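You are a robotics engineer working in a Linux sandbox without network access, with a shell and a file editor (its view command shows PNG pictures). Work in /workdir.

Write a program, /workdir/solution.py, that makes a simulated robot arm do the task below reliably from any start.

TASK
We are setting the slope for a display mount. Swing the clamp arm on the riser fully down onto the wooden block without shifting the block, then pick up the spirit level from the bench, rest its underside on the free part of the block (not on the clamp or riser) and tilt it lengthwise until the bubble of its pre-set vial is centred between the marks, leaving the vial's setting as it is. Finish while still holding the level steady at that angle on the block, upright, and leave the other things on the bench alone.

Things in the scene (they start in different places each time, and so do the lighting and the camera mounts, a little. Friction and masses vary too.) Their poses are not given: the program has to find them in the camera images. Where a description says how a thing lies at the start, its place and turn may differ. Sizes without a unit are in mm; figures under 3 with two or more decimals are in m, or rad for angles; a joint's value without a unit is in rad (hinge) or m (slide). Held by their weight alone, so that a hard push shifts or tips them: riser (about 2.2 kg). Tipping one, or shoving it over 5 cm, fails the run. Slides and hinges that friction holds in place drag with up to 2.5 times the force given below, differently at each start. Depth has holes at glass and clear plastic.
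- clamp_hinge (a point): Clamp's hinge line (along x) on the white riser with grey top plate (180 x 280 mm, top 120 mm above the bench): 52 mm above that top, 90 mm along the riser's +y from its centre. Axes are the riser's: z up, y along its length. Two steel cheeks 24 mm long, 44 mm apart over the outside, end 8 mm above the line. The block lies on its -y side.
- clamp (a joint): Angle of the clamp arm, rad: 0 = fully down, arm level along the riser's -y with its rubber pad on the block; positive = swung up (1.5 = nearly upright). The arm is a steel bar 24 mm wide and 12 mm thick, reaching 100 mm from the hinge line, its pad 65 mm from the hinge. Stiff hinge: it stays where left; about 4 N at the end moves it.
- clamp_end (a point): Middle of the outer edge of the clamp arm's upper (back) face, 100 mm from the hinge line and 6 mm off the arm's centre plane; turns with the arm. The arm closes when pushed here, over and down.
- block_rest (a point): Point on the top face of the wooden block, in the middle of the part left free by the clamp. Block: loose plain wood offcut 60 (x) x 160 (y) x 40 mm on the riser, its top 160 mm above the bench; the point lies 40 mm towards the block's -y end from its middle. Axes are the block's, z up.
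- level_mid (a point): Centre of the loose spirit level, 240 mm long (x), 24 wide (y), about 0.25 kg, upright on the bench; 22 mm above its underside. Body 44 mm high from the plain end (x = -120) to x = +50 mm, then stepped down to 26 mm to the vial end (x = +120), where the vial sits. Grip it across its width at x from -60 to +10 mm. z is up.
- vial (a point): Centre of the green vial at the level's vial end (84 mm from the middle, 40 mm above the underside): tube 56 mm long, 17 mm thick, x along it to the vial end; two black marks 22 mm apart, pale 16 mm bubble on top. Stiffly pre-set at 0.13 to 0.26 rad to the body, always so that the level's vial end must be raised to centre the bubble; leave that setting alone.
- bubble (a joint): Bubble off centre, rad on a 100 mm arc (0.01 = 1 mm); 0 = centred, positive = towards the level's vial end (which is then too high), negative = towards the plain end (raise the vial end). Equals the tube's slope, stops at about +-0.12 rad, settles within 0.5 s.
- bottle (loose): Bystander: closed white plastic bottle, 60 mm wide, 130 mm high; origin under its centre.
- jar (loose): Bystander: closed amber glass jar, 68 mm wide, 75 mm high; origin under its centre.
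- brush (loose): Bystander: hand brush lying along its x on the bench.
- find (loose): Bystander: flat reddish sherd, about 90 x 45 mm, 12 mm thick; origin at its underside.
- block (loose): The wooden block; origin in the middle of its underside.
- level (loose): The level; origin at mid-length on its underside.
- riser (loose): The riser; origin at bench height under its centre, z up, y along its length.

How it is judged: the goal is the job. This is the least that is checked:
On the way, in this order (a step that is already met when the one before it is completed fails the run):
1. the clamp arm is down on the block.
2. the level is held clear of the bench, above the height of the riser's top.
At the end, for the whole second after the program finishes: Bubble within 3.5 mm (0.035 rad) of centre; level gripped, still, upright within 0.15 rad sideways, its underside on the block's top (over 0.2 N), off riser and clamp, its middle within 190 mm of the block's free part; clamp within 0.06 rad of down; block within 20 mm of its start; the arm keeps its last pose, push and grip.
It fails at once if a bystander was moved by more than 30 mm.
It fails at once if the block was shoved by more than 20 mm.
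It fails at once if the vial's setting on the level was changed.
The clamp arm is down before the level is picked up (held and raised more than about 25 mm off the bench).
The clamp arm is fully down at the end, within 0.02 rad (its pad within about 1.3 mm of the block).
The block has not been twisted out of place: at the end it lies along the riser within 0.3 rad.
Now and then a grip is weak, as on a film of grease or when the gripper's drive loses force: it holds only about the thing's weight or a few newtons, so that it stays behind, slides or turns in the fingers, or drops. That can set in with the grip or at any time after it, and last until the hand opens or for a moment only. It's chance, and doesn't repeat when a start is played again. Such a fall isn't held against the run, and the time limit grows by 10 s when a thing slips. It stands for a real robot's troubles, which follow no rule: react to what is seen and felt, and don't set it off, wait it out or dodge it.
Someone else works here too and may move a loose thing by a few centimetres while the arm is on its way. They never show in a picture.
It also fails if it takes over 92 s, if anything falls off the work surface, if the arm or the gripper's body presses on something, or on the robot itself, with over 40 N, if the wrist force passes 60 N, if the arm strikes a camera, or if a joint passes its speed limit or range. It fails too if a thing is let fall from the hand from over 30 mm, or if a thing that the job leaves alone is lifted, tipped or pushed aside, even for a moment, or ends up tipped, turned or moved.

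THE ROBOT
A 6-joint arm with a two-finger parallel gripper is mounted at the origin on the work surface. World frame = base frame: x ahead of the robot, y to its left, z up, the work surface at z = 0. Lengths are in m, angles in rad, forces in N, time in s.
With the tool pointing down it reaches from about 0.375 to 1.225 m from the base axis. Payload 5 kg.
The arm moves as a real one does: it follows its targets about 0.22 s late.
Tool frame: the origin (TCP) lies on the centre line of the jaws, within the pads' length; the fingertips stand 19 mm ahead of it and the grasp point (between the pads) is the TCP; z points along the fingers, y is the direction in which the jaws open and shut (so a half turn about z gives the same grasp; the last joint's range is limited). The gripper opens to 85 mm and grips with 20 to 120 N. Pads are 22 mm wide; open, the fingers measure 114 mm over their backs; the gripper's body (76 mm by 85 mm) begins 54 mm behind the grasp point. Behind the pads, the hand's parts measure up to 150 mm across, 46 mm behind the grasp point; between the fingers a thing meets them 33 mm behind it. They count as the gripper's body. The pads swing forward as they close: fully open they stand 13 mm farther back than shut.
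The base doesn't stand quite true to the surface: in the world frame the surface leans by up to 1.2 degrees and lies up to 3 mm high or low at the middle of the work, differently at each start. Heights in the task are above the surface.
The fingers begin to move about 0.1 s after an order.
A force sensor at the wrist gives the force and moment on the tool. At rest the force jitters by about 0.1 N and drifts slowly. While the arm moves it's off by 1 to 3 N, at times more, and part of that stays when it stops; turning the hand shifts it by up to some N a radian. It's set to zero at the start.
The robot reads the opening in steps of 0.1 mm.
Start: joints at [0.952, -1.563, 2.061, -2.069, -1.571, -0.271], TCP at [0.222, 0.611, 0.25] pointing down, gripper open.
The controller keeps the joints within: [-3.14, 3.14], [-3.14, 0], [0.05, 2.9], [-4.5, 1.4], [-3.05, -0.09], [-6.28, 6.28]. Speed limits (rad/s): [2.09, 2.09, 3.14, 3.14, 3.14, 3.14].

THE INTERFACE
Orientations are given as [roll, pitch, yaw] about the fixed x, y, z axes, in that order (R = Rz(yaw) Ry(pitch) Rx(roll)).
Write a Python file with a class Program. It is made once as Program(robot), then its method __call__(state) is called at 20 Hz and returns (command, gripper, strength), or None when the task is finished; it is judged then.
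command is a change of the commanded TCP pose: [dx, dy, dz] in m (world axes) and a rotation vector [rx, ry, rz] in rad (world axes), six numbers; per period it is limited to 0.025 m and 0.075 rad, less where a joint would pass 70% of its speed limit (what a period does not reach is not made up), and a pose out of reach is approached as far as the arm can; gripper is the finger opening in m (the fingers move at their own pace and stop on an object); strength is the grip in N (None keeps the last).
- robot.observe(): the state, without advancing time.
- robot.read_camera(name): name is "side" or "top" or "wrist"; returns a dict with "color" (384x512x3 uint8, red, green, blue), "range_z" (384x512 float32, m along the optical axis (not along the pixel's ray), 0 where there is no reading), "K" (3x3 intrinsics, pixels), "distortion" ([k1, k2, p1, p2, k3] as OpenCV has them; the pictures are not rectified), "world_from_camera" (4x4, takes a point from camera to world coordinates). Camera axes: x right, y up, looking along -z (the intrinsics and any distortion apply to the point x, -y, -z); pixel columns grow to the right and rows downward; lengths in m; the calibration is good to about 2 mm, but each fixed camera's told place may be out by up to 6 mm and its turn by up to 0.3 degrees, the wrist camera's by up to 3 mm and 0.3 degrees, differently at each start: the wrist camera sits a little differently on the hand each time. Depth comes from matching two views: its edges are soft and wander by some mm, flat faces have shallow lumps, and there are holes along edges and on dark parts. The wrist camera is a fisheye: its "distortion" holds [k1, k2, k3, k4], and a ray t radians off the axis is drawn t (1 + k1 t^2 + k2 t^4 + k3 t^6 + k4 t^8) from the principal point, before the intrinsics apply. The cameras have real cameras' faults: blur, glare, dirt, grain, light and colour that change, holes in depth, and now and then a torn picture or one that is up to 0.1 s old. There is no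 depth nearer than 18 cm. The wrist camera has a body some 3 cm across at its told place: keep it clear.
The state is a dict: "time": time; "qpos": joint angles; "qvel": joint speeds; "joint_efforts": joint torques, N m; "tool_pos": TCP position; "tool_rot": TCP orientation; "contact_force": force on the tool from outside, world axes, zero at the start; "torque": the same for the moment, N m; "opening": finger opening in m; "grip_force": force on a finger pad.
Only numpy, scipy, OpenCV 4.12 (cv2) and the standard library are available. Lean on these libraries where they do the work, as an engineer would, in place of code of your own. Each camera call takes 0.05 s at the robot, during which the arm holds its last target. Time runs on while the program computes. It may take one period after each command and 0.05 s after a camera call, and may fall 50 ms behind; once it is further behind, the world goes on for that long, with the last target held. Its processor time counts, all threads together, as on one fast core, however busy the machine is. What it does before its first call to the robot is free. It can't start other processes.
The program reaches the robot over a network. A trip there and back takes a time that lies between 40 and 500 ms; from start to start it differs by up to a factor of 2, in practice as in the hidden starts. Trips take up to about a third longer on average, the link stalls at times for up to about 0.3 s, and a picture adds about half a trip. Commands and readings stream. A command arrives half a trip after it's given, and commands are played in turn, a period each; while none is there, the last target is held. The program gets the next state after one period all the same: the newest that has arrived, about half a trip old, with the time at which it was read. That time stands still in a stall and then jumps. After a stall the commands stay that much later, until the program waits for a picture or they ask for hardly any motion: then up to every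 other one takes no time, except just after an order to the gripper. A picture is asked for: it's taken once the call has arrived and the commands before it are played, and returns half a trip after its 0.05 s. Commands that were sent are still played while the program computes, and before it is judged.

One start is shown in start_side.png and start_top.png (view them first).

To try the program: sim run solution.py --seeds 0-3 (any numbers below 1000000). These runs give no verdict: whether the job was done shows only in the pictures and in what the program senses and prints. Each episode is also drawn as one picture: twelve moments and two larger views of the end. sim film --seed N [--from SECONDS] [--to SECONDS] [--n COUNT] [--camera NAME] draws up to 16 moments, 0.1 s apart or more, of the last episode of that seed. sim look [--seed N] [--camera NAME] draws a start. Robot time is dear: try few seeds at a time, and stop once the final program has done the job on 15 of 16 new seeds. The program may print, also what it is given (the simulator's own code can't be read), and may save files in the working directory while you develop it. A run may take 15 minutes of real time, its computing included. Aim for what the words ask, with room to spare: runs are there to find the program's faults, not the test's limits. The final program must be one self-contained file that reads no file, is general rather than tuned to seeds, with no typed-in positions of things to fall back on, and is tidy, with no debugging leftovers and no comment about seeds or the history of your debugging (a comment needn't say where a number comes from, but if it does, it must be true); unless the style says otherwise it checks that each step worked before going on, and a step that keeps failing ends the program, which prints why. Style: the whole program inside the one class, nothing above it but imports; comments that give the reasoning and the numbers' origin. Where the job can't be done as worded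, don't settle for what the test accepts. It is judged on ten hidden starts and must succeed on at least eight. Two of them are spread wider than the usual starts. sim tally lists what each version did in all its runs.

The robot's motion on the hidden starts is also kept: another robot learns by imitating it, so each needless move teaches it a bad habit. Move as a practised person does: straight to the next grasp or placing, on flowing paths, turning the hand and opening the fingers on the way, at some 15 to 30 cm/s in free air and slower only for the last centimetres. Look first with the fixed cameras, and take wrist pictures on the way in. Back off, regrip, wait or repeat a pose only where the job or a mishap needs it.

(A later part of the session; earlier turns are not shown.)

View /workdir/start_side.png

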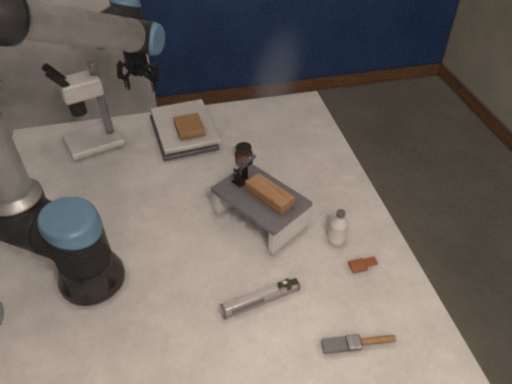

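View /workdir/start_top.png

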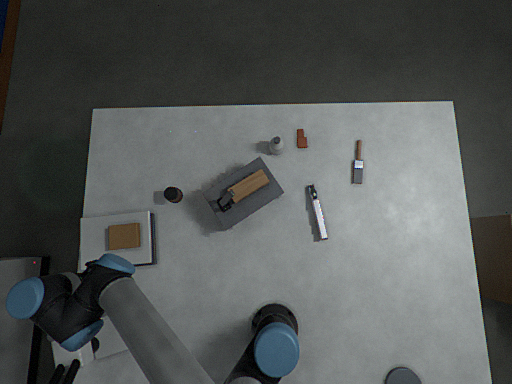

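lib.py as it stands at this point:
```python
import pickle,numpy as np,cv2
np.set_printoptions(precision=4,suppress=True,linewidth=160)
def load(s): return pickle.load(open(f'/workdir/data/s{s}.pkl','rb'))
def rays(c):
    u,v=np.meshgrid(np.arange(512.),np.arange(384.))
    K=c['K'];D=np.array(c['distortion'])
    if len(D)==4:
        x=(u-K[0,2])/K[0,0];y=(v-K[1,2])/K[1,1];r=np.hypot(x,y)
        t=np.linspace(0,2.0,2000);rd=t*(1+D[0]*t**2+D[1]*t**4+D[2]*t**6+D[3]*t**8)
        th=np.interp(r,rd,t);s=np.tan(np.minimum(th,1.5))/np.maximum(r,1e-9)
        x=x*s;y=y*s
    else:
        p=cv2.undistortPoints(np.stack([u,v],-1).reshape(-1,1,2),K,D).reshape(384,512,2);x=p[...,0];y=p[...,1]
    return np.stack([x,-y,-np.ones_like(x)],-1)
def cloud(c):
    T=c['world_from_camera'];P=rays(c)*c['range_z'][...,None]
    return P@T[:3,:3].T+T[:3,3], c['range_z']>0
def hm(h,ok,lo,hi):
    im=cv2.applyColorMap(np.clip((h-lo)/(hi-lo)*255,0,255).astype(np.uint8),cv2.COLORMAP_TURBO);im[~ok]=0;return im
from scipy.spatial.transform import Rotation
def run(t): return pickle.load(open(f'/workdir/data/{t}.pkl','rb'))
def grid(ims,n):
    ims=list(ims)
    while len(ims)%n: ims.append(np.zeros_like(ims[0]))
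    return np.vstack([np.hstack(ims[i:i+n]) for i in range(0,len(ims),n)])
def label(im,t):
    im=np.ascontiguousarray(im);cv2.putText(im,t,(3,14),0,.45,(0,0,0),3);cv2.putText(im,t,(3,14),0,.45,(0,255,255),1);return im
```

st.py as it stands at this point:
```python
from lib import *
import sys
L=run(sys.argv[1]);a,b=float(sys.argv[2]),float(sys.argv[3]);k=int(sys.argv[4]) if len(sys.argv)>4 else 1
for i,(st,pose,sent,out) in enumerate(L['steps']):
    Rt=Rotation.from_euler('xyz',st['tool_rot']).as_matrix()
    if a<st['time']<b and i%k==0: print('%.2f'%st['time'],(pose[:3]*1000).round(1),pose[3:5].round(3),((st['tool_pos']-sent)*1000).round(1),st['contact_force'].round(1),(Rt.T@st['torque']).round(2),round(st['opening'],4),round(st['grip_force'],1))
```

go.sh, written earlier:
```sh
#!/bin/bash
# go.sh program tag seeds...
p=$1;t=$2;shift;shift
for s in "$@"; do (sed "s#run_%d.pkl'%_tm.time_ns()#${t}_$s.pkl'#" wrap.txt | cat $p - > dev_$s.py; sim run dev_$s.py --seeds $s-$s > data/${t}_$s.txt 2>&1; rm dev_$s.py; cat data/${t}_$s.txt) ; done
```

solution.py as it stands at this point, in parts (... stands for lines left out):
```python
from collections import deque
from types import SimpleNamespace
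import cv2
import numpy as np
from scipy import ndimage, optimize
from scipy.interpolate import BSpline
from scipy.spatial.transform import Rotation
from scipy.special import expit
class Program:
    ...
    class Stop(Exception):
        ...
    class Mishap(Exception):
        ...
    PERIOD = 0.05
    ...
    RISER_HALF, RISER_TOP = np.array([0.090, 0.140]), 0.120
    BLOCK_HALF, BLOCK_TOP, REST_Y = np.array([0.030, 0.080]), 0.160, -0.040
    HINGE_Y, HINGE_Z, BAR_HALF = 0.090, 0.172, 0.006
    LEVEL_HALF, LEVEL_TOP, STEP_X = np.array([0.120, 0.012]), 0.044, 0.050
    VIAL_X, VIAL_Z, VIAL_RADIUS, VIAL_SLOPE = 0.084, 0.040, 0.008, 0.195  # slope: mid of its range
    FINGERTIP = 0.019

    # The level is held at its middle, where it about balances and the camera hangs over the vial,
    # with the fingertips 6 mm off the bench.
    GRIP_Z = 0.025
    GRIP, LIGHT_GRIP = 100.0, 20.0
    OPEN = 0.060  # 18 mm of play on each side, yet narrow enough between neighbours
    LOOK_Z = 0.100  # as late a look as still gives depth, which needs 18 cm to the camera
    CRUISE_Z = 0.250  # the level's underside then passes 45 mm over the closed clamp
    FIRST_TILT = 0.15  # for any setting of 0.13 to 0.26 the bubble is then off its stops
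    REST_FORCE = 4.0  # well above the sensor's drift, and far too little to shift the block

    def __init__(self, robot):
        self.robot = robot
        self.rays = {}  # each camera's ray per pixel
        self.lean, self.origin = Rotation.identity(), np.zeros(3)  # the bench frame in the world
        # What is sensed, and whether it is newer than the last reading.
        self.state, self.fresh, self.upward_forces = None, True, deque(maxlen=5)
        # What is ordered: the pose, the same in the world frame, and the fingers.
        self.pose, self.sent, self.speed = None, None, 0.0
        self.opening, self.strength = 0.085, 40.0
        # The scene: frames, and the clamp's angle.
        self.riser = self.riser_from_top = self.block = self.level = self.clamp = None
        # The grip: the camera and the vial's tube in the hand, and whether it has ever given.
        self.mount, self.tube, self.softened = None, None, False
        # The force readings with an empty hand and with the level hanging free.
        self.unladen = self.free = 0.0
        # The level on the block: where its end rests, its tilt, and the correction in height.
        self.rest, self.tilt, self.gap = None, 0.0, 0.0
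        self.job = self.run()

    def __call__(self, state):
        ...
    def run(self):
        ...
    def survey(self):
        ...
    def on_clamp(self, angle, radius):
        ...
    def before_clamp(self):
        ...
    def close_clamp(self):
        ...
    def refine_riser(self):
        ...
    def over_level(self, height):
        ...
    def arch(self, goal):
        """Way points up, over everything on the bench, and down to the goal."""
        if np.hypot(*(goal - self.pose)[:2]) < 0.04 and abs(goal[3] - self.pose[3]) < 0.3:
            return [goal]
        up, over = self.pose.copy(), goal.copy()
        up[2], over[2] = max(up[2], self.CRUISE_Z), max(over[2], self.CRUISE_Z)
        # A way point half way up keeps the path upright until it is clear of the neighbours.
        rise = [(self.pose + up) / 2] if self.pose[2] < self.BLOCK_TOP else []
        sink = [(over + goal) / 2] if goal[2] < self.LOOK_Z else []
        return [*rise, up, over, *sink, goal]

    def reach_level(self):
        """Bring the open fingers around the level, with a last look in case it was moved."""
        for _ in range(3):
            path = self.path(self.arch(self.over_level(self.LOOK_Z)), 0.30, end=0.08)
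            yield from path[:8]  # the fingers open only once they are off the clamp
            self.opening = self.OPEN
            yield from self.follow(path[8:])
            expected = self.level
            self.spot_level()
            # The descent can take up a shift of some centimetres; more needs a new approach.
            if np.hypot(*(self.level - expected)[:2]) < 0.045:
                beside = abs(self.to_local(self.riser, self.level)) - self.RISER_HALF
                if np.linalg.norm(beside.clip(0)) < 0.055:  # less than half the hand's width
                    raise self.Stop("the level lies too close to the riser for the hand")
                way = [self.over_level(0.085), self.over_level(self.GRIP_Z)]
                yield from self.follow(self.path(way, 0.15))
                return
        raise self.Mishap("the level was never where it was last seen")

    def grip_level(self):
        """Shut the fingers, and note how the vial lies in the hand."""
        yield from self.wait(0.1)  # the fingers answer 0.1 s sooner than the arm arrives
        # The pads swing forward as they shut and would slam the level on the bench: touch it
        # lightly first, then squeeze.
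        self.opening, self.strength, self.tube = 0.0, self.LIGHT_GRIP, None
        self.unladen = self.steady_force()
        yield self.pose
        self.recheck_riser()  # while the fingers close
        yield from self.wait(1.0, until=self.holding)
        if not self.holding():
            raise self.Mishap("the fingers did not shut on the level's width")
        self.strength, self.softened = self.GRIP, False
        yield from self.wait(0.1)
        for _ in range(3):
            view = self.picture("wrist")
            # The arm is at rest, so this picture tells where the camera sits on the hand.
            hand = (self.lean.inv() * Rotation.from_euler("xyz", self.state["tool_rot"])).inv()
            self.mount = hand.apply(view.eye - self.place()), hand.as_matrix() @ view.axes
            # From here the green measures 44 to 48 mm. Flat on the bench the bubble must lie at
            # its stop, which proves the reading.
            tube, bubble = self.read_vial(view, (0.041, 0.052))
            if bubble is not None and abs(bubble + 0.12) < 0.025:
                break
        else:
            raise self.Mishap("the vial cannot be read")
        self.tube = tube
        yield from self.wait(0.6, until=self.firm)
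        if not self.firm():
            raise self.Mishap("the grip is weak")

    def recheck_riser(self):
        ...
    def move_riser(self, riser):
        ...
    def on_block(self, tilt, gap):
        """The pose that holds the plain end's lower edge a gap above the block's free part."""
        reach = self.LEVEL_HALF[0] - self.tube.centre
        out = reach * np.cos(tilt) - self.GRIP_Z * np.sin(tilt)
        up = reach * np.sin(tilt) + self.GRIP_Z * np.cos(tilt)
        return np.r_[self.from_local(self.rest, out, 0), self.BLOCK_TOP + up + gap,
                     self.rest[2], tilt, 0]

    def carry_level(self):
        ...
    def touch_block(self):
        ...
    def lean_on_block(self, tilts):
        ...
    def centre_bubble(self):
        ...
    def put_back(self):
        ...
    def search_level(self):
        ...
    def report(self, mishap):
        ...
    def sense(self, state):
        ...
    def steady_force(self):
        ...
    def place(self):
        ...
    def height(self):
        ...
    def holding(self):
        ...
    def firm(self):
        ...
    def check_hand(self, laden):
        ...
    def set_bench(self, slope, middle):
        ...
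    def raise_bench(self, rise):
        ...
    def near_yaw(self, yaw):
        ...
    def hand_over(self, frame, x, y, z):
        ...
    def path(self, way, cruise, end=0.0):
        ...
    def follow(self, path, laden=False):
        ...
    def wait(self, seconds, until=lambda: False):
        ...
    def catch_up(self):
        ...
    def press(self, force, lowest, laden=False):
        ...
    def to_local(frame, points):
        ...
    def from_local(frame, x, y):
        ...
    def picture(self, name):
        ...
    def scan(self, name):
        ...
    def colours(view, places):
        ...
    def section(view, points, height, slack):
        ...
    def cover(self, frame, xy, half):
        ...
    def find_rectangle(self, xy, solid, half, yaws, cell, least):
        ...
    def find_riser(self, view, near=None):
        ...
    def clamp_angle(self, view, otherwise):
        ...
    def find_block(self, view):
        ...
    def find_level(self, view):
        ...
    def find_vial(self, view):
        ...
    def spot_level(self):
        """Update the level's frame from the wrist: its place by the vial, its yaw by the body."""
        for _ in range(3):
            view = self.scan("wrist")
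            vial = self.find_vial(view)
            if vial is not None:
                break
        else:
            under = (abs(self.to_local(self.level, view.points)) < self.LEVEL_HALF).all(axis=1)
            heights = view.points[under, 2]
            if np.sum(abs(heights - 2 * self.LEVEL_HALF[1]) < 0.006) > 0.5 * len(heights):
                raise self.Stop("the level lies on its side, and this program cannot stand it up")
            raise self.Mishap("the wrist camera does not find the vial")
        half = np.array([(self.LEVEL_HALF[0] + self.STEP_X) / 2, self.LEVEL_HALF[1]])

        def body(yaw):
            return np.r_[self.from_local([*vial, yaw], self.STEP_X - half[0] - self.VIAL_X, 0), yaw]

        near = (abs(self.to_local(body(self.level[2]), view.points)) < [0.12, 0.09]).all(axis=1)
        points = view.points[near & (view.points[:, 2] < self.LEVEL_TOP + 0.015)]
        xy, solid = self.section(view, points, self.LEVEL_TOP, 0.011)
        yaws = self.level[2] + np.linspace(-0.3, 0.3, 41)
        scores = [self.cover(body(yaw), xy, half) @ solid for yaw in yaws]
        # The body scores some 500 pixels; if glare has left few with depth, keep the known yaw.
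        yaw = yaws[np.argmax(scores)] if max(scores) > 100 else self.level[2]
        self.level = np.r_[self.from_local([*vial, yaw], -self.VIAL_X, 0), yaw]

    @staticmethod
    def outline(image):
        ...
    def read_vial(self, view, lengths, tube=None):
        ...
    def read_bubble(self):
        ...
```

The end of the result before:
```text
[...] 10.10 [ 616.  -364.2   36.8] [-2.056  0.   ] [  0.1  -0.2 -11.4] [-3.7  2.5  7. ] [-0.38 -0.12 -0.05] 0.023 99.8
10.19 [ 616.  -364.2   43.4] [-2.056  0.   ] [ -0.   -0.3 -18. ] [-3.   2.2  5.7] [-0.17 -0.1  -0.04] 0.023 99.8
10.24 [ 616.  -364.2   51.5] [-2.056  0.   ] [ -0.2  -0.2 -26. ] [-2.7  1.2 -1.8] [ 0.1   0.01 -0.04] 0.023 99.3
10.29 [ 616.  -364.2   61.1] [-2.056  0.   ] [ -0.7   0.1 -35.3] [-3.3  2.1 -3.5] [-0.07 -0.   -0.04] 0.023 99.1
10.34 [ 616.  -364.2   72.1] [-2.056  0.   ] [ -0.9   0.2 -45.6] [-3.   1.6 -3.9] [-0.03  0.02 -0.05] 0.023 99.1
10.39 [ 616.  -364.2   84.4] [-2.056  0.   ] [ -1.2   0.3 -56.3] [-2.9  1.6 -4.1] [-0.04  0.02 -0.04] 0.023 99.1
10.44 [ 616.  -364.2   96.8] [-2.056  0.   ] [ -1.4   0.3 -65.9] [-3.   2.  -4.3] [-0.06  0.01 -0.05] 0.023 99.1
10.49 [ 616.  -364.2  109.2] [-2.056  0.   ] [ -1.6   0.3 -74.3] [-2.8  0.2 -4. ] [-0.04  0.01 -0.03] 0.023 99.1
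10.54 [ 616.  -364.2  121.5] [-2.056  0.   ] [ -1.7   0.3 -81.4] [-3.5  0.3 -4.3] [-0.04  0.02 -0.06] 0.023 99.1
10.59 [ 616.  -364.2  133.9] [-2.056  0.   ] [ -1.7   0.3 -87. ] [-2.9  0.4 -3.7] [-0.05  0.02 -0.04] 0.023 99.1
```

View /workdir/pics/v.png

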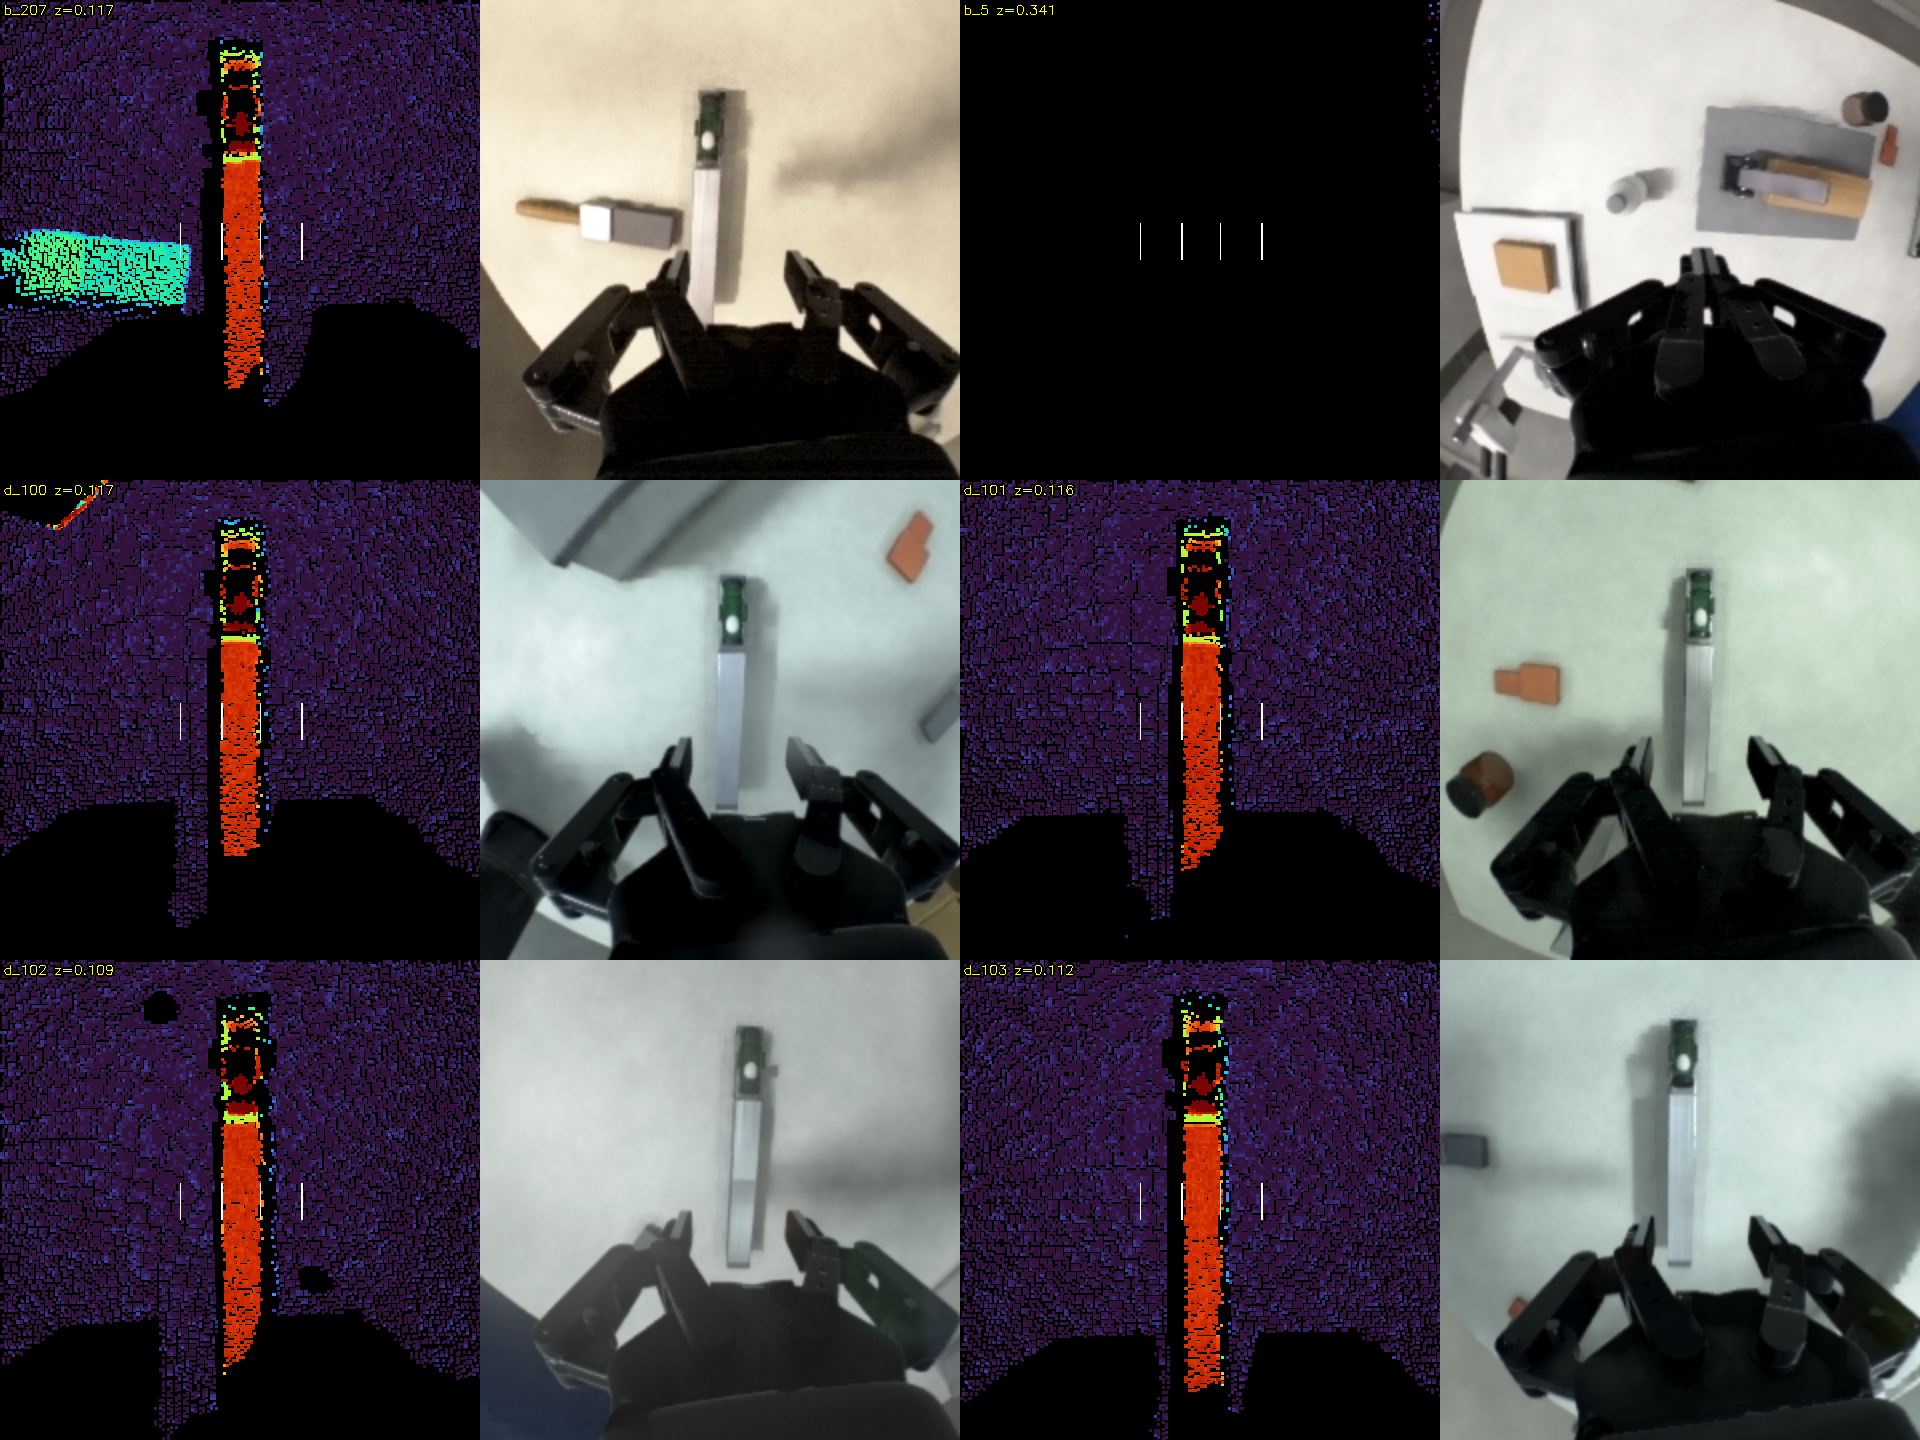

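```bash
cd /workdir; cat > nb2.py <<'E'
from lib import *
import solution,sys,glob
class R:
    def read_camera(s,n): return s.c
    def observe(s): return s.st
r=R();ims=[]
for f in sorted(glob.glob('data/[bcdefhgij]*.pkl')):
    t=f[5:-4];L=run(t);A=L['attrs']
    if 'lean' not in A: continue
    P=solution.Program(r);P.lean=A['lean'];P.origin=A['origin']
    for r.c,r.st in [(c,st) for n,c,st in L['pics'] if n=='wrist' and .09<st['tool_pos'][2]<.15 and st['opening']>.05][:1]:
        P.level=A['level'];
        try: P.spot_level()
        except Exception as e: print(t,e);continue
        v=P.scan('wrist');x,y=P.to_local(P.level,v.points).T;z=v.points[:,2];o=[]
        for s in(1,-1):
            k=(abs(x)<.02)&(s*y>.022)&(s*y<.05);zz=np.sort(z[k])[::-1]*1e3
            o.append('n=%4d top %s'%(k.sum(),zz[[0,5,10,20,40]].round(1) if len(zz)>40 else zz))
        print(t.ljust(8),*o)
        k=(z>.008)&(z<.035)&(abs(y)>.03)&(np.hypot(x,y)<.25)
        ims.append(label(hm(r.c['range_z'],r.c['range_z']>0,.18,.3)[40:260,96:416]//2+r.c['color'][40:260,96:416,::-1]//2,t))
cv2.imwrite('pics/v.png',grid(ims[:36],6))
E
python3 nb2.py
```

View /workdir/pics/v.png

```text
b_0      n= 205 top [2.7 1.4 1.2 1.  0.6] n= 203 top [3.3 2.1 1.7 1.3 0.8]
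b_1      n= 202 top [4.  1.9 1.7 1.4 0.8] n= 188 top [15.7  2.8  2.2  1.8  1. ]
b_10     n= 193 top [3.2 2.2 1.8 1.5 1.1] n= 190 top [2.7 2.4 2.1 1.6 1.1]
b_11     n= 197 top [2.5 2.  1.8 1.3 0.7] n= 201 top [2.7 2.4 1.9 1.5 1. ]
b_2      n= 222 top [3.  1.8 1.7 1.4 1. ] n= 214 top [2.8 2.1 1.9 1.5 1. ]
b_207    n= 252 top [19.7 18.3 17.9 17.5 16.8] n= 226 top [2.6 1.8 1.5 1.2 0.8]
b_3      n= 215 top [3.  2.1 2.  1.5 0.9] n= 169 top [7.9 2.8 2.1 1.4 0.6]
b_4      n= 210 top [3.4 2.5 2.1 1.9 1.2] n= 195 top [3.1 1.9 1.5 1.1 0.6]
b_5      n= 212 top [2.7 1.9 1.6 1.3 0.7] n= 206 top [3.  2.  1.9 1.5 1. ]
b_6      n= 214 top [2.7 1.5 1.4 1.1 0.7] n= 210 top [2.4 1.9 1.8 1.4 0.9]
b_7      n= 207 top [2.8 2.3 1.7 1.2 1. ] n= 200 top [2.4 2.1 1.7 1.3 0.9]
b_8      n= 205 top [3.2 1.7 1.5 1.3 0.6] n= 204 top [3.3 1.8 1.5 1.4 0.9]
b_9      n= 207 top [2.1 1.9 1.8 1.4 0.9] n= 158 top [6.3 2.6 2.  1.2 0.8]
c_6      n= 233 top [2.9 2.1 1.7 1.3 0.9] n= 226 top [2.3 1.7 1.6 1.1 0.8]
c_7      n= 225 top [2.5 2.  1.6 1.4 0.9] n= 212 top [2.1 1.7 1.3 1.  0.7]
c_9      n= 227 top [2.6 1.9 1.6 1.2 0.8] n= 169 top [17.4  6.5  2.3  1.4  0.8]
d_100    n= 229 top [3.  1.9 1.6 1.2 0.8] n= 218 top [3.1 2.2 1.8 1.5 0.9]
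d_101    n= 223 top [2.5 2.2 1.7 1.2 0.9] n= 224 top [2.9 1.8 1.6 1.3 0.9]
d_102    n= 242 top [4.2 2.1 1.7 1.3 1. ] n= 231 top [5.4 2.1 1.8 1.4 0.9]
d_103    n= 251 top [2.7 2.  1.7 1.5 1.1] n= 241 top [2.5 2.  1.5 1.3 0.9]
d_104    n= 228 top [2.2 1.7 1.5 1.1 0.7] n= 211 top [2.8 2.2 2.  1.5 1.1]
d_105    n= 215 top [2.8 1.6 1.3 1.  0.6] n= 215 top [3.4 1.6 1.3 1.1 0.7]
d_106    n= 230 top [2.8 2.  1.8 1.4 1.1] n= 226 top [2.2 1.8 1.6 1.3 0.7]
d_107    n= 222 top [3.6 1.9 1.6 1.2 0.6] n= 222 top [2.9 1.5 1.4 1.  0.6]
d_108    n= 238 top [2.2 1.8 1.7 1.4 1.1] n= 211 top [5.8 2.2 2.  1.5 0.8]
d_109    n= 226 top [2.2 2.1 1.8 1.3 0.9] n= 213 top [3.  1.7 1.5 1.1 0.7]
d_110    n= 201 top [2.3 1.7 1.3 1.1 0.7] n= 221 top [2.3 1.7 1.4 1.1 0.7]
d_111    n= 223 top [2.3 2.  1.3 1.1 0.9] n= 213 top [2.7 2.1 1.8 1.4 1. ]
e_104    n= 217 top [2.8 2.1 1.8 1.4 0.9] n= 215 top [2.4 1.5 1.3 1.1 0.7]
e_105    n= 223 top [2.3 1.5 1.4 1.1 0.8] n= 216 top [2.3 1.7 1.7 1.3 1. ]
e_107    n= 223 top [2.5 2.  1.7 1.2 0.9] n= 223 top [3.2 1.7 1.5 1.2 0.7]
e_109    n= 226 top [2.6 2.1 1.8 1.3 1. ] n= 213 top [3.1 1.7 1.5 1.2 0.8]
f1       n= 224 top [2.2 1.6 1.4 1.  0.6] n= 183 top [11.8  3.1  2.   1.4  0.9]
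f2 the wrist camera does not find the vial
f3 the wrist camera does not find the vial
h_clamp  n= 220 top [2.5 1.6 1.5 1.2 0.9] n= 225 top [3.  2.2 1.7 1.4 0.9]
h_flag   n= 223 top [2.3 2.  1.3 1.1 0.9] n= 213 top [2.7 2.1 1.8 1.4 1. ]
h_turn   n= 164 top [2.8 1.6 1.4 1.1 0.6] n= 165 top [2.3 1.9 1.6 1.2 0.7]
```

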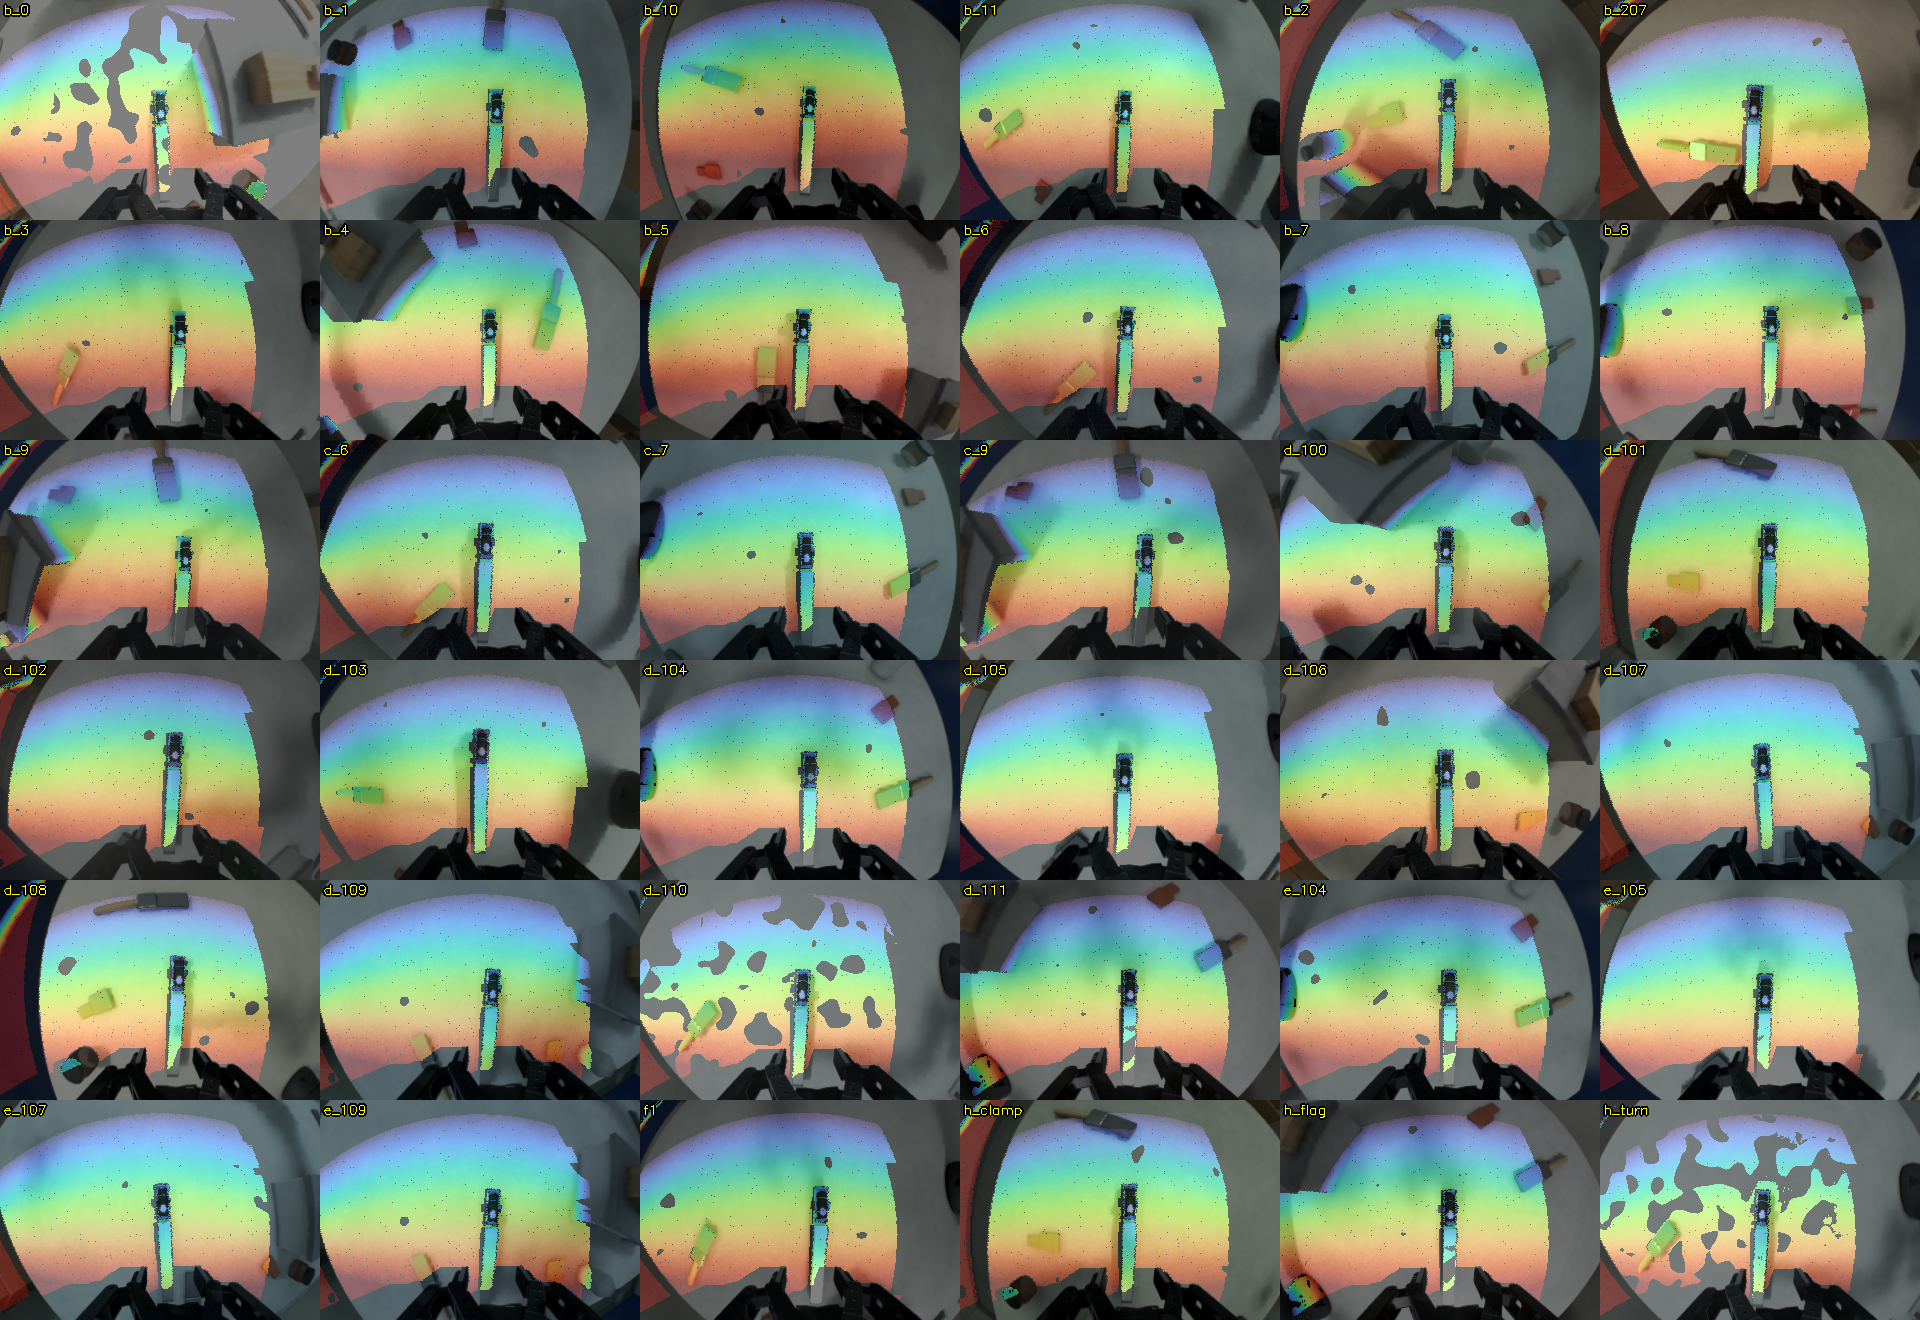

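```bash
cd /workdir; cp solution.py old2.py; python3 - <<'E'
s=open('solution.py').read()
def rep(a,b,n=1):
    global s
    assert s.count(a)==n,(a,s.count(a))
    s=s.replace(a,b)
rep('''    # with the fingertips 6 mm off the bench.
    GRIP_Z = 0.025
''','''    # and as low as its neighbours allow: on a clear bench with the fingertips 6 mm above it.
    LOWEST_GRIP, HIGHEST_GRIP = 0.025, 0.049  # the highest leaves 14 mm of it between the pads
''')
rep('''    CRUISE_Z = 0.250  # the level's underside then passes 45 mm over the closed clamp
''','''    CRUISE_Z = 0.225  # of the level's underside, which then passes 45 mm over the closed clamp
''')
rep('''        # The grip: the camera and the vial's tube in the hand, and whether it has ever given.
        self.mount, self.tube, self.softened = None, None, False
''','''        # The grip: its height, the camera and the vial's tube in the hand, and whether it has given.
        self.grip_z, self.mount, self.tube, self.softened = self.LOWEST_GRIP, None, None, False
''')
rep('''        up, over = self.pose.copy(), goal.copy()
        up[2], over[2] = max(up[2], self.CRUISE_Z), max(over[2], self.CRUISE_Z)
''','''        up, over = self.pose.copy(), goal.copy()
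        up[2], over[2] = np.maximum([up[2], over[2]], self.CRUISE_Z + self.grip_z)
''')
rep('''            self.spot_level()
            # The descent can take up a shift of some centimetres; more needs a new approach.
            if np.hypot(*(self.level - expected)[:2]) < 0.045:
                beside = abs(self.to_local(self.riser, self.level)) - self.RISER_HALF
                if np.linalg.norm(beside.clip(0)) < 0.055:  # less than half the hand's width
                    raise self.Stop("the level lies too close to the riser for the hand")
                way''','''            view = self.spot_level()
            # The descent can take up a shift of some centimetres; more needs a new approach.
            if np.hypot(*(self.level - expected)[:2]) < 0.045:
                self.choose_grip(view)
                way''')
rep('''    def grip_level(self):
''','''    def choose_grip(self, view):
        """Set the grip's height so that the fingertips stay 4 mm above whatever lies under them."""
        # Each open finger's footprint and a centimetre around it, short of the level's soft edge.
        x, y = abs(self.to_local(self.level, view.points)).T
        under = view.points[(x < 0.021) & (y > 0.022) & (y < 0.050), 2]
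        top = np.sort(np.r_[np.zeros(10), under])[-10]  # a few of these 400 points are strays
        self.grip_z = max(self.LOWEST_GRIP, top + 0.004 + self.FINGERTIP)
        beside = abs(self.to_local(self.riser, self.level)) - self.RISER_HALF
        # The riser is too near the camera to have depth; 55 mm is less than half the hand's width.
        if self.grip_z > self.HIGHEST_GRIP or np.linalg.norm(beside.clip(0)) < 0.055:
            raise self.Stop("something tall stands too close to the level for the hand")

    def grip_level(self):
''')
rep('''        self.level = np.r_[self.from_local([*vial, yaw], -self.VIAL_X, 0), yaw]

''','''        self.level = np.r_[self.from_local([*vial, yaw], -self.VIAL_X, 0), yaw]
        return view

''')
rep('''        """Update the level's frame from the wrist: its place by the vial, its yaw by the body."""''',
'''        """Take and return a wrist view; it gives the level's place by the vial, yaw by the body."""''')
s=s.replace('self.GRIP_Z','self.grip_z')
open('solution.py','w').write(s)
E
awk 'length>100{print FILENAME": "FNR}' solution.py; grep -n "grip_z\|GRIP_Z" solution.py; ./go.sh solution.py g 207; sim tally | tail -2; python3 st.py g_207 8.8 20 3
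```

```text
solution.py: 58
59:        self.grip_z, self.mount, self.tube, self.softened = self.LOWEST_GRIP, None, None, False
185:        up[2], over[2] = np.maximum([up[2], over[2]], self.CRUISE_Z + self.grip_z)
203:                way = [self.over_level(0.085), self.over_level(self.grip_z)]
214:        self.grip_z = max(self.LOWEST_GRIP, top + 0.004 + self.FINGERTIP)
217:        if self.grip_z > self.HIGHEST_GRIP or np.linalg.norm(beside.clip(0)) < 0.055:
267:        out = reach * np.cos(tilt) - self.grip_z * np.sin(tilt)
268:        up = reach * np.sin(tilt) + self.grip_z * np.cos(tilt)
282:        lifted = np.argmax(path[:, 2] > self.grip_z + 0.08)
341:        if self.pose[2] > self.grip_z + 0.002:
347:            way = self.arch(self.over_level(min(self.pose[2], self.grip_z + sag + 0.005)))
351:            if (yield from self.press(free + 3.0, self.grip_z, laden=True)):
353:                yield from self.press(free + 22.0, self.grip_z + 0.012, laden=True)
360:        yield from self.follow(self.path([self.over_level(self.grip_z)], 0.10))
725:            self.grip_z - self.VIAL_Z + along * s - self.VIAL_RADIUS * c]))
seed 207: ran (17.82 s, 0.17 s of it while the program computed)
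  peaks (forces smoothed over 0.04 s; joint_speed as a share of its limit): {'wrist_N': 35.7, 'joint_speed': 0.27}; upsets: ['level was moved 16 mm at 7.6 s']
  printed:
    Done: bubble -0.4 mm, 4.2 N on the block
seed 207 drawn, picture: /workdir/pics/film_72_207.png
1 run
version 46, dev_207.py: 1 runs, on seeds 207; peak wrist force 36 N, highest fall 0 mm, largest shift of a thing to be left alone 1 mm
The program as it stands hasn't run.
8.82 [ 615.9 -364.2   47.3] [-2.056  0.   ] [-12.2   6.9  45.2] [-4.4  1.8  1. ] [-0.05 -0.01 -0.05] 0.06 0.0
8.97 [ 616.  -364.2   40.9] [-2.056  0.   ] [-5.1  2.9 35.5] [-1.8  0.4 -0.7] [-0.02 -0.02 -0.05] 0.06 0.0
9.12 [ 616.  -364.2   40.9] [-2.056  0.   ] [-1.5  0.9 17.2] [-2.7  1.1 -0.1] [-0.01 -0.02 -0.03] 0.06 0.0
9.50 [ 616.  -364.2   40.9] [-2.056  0.   ] [-0.1  0.1  0.5] [-3.2  1.8 -0.3] [-0.04 -0.02 -0.04] 0.0381 0.0
9.65 [ 616.  -364.2   40.9] [-2.056  0.   ] [ 0.1 -0.1  0.3] [-2.7  1.7  3.2] [-0.03  0.01 -0.07] 0.0236 21.3
10.03 [ 616.  -364.2   47.6] [-2.056  0.   ] [ 0.2 -0.3 -6.2] [-3.5  2.3  7.3] [-0.35 -0.11 -0.04] 0.022 100.2
10.18 [ 616.  -364.2   67.8] [-2.056  0.   ] [ -0.2  -0.3 -26.3] [-2.8  1.3 -1.2] [ 0.16  0.03 -0.03] 0.022 99.1
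10.33 [ 616.  -364.2  101.1] [-2.056  0.   ] [ -1.2   0.2 -56.8] [-3.1  1.9 -4.3] [-0.03  0.01 -0.03] 0.022 98.9
10.48 [ 616.  -364.2  138.5] [-2.056  0.   ] [ -1.7   0.3 -83. ] [-2.9  0.8 -4.2] [-0.04  0.03 -0.03] 0.022 98.9
10.63 [ 616.  -364.2  175.9] [-2.056  0.   ] [ -1.7   0.1 -96.5] [-4.1 -0.4 -3.3] [-0.05  0.03 -0.04] 0.022 98.9
10.78 [ 615.9 -364.   213.3] [-2.056  0.   ] [  -1.4   -0.4 -100.5] [-3.2  2.1 -5.7] [-0.04  0.01 -0.04] 0.022 98.9
10.93 [ 606.8 -341.5  239.8] [-2.057  0.008] [  8.  -23.  -90.8] [-3.2  0.7 -4.5] [-0.03  0.02 -0.04] 0.022 98.9
11.08 [ 593.6 -308.7  251.8] [-2.059  0.019] [ 21.6 -55.7 -65.8] [-3.1  0.6 -4.1] [ 0.05  0.12 -0.03] 0.022 98.9
11.23 [ 579.8 -274.5  258.4] [-2.061  0.03 ] [ 31.9 -80.2 -39.1] [-2.3 -1.  -0.8] [ 0.15  0.18 -0.03] 0.022 98.9
11.38 [ 565.9 -240.   262.3] [-2.063  0.042] [ 36.1 -89.5 -22. ] [-1.6 -0.7 -1.9] [ 0.02  0.04 -0.06] 0.022 98.8
11.53 [ 552.  -205.4  264.5] [-2.065  0.053] [ 37.5 -92.3 -12.7] [-2.7  0.2 -1.7] [-0.01 -0.04 -0.03] 0.022 98.8
11.68 [ 538.  -170.7  265.7] [-2.066  0.065] [ 37.9 -93.1  -7.3] [-3.1  1.9 -3.7] [-0.04 -0.07 -0.03] 0.022 98.8
11.83 [ 524.  -136.   265.9] [-2.068  0.077] [ 38.1 -93.3  -3.9] [-1.8  1.4 -2.8] [-0.04 -0.12 -0.04] 0.022 98.8
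11.98 [ 510.1 -101.3  265.6] [-2.07   0.088] [ 38.2 -93.4  -1.5] [-3.9  2.1 -4.6] [-0.05 -0.16 -0.03] 0.022 98.8
12.13 [496.1 -66.6 264.5] [-2.072  0.1  ] [ 38.3 -93.3   0.4] [-2.6  2.1 -3.2] [-0.04 -0.2  -0.03] 0.022 98.8
12.28 [482.1 -32.  262.5] [-2.074  0.111] [ 38.3 -93.3   2.6] [-1.6  1.2 -2.2] [-0.04 -0.24 -0.04] 0.022 98.8
12.43 [468.2   2.6 259. ] [-2.076  0.123] [ 38.3 -93.1   5.5] [-2.1  1.9 -4.5] [-0.04 -0.26 -0.05] 0.022 98.8
12.58 [454.4  36.8 253. ] [-2.078  0.134] [ 38.3 -92.7  10. ] [-4.2  2.7 -4. ] [-0.04 -0.3  -0.03] 0.022 98.8
12.73 [442.4  66.7 242.9] [-2.079  0.145] [ 36.5 -87.9  17.6] [-2.7  2.  -4. ] [-0.04 -0.33 -0.04] 0.022 98.8
12.88 [436.5  81.4 229.8] [-2.08   0.149] [ 28.8 -68.2  26.5] [-5.1  2.4 -5. ] [-0.03 -0.37 -0.03] 0.022 98.8
13.03 [435.8  83.1 222.6] [-2.08  0.15] [ 16.3 -37.4  26.3] [-2.4  2.6 -2.6] [-0.15 -0.48 -0.04] 0.022 98.8
13.18 [435.8  83.1 222.6] [-2.08  0.15] [  6.3 -14.   15.5] [-3.3  4.4 -3.8] [-0.19 -0.57 -0.04] 0.022 98.8
13.33 [435.8  83.1 222.6] [-2.08  0.15] [ 1.5 -3.7  5.3] [-2.9  2.3 -4.5] [-0.13 -0.52 -0.03] 0.022 98.8
13.48 [435.8  83.1 222. ] [-2.08  0.15] [ 0.1 -0.8  1.7] [-3.4  1.9 -3.5] [-0.06 -0.46 -0.04] 0.022 98.8
13.63 [435.8  83.1 221.1] [-2.08  0.15] [-0.1 -0.1  1.6] [-2.5  2.  -3.2] [-0.04 -0.45 -0.05] 0.022 98.8
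13.78 [435.8  83.1 220.2] [-2.08  0.15] [-0.1  0.   2. ] [-2.6  2.  -3.1] [-0.05 -0.44 -0.04] 0.022 98.8
13.93 [435.8  83.1 219.3] [-2.08  0.15] [-0.2  0.   2.1] [-2.6  2.1 -3.5] [-0.04 -0.45 -0.04] 0.022 98.8
14.08 [435.8  83.1 218.4] [-2.08  0.15] [-0.2  0.   2.2] [-2.6  2.1 -3.4] [-0.03 -0.44 -0.05] 0.022 98.8
14.23 [435.8  83.1 217.5] [-2.08  0.15] [-0.2  0.   2.2] [-2.7  1.9 -3.3] [-0.05 -0.45 -0.05] 0.022 98.8
14.38 [435.8  83.1 216.6] [-2.08  0.15] [-0.1  0.   2.2] [-2.7  1.7 -2.4] [-0.06 -0.47 -0.06] 0.022 98.8
14.53 [435.8  83.1 217.8] [-2.08  0.15] [-0.   0.   0.3] [-3.3  1.5  0.2] [-0.13 -0.46 -0.08] 0.022 99.1
14.68 [435.8  83.1 217.8] [-2.08  0.15] [ 0.1  0.  -0.5] [-4.1  1.   3. ] [-0.18 -0.48 -0.09] 0.022 99.4
15.08 [435.8  83.2 218. ] [-2.08   0.152] [ 0.  -0.  -0.2] [-2.   2.6 -0. ] [ 0.01 -0.96 -0.03] 0.022 99.2
15.23 [436.4  84.2 220.3] [-2.08   0.171] [-0.6 -1.  -2.4] [-2.3  2.7  0.2] [ 0.03 -0.95 -0.02] 0.022 99.2
15.38 [437.2  85.5 223. ] [-2.08   0.196] [-1.4 -2.3 -4.9] [-2.2  2.5  0.1] [ 0.03 -0.94 -0.02] 0.022 99.2
15.53 [437.3  85.9 223.6] [-2.08   0.202] [-1.2 -2.1 -4.3] [-2.8  2.1  0.1] [-0.04 -0.91 -0.05] 0.022 99.2
15.68 [437.3  85.9 223.6] [-2.08   0.202] [-0.6 -1.  -2. ] [-2.3  1.6  1. ] [-0.11 -0.75 -0.05] 0.022 99.3
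15.83 [437.3  85.9 223.6] [-2.08   0.202] [-0.1 -0.3 -0.5] [-3.2  1.9  0.9] [-0.14 -0.55 -0.1 ] 0.022 99.3
15.98 [437.3  85.9 223.7] [-2.08   0.202] [ 0.  -0.  -0.1] [-3.3  1.5  1.2] [-0.14 -0.53 -0.08] 0.022 99.3
16.13 [437.3  85.9 223.7] [-2.08   0.202] [0.1 0.  0. ] [-2.8  1.6  0.8] [-0.09 -0.64 -0.06] 0.022 99.3
```

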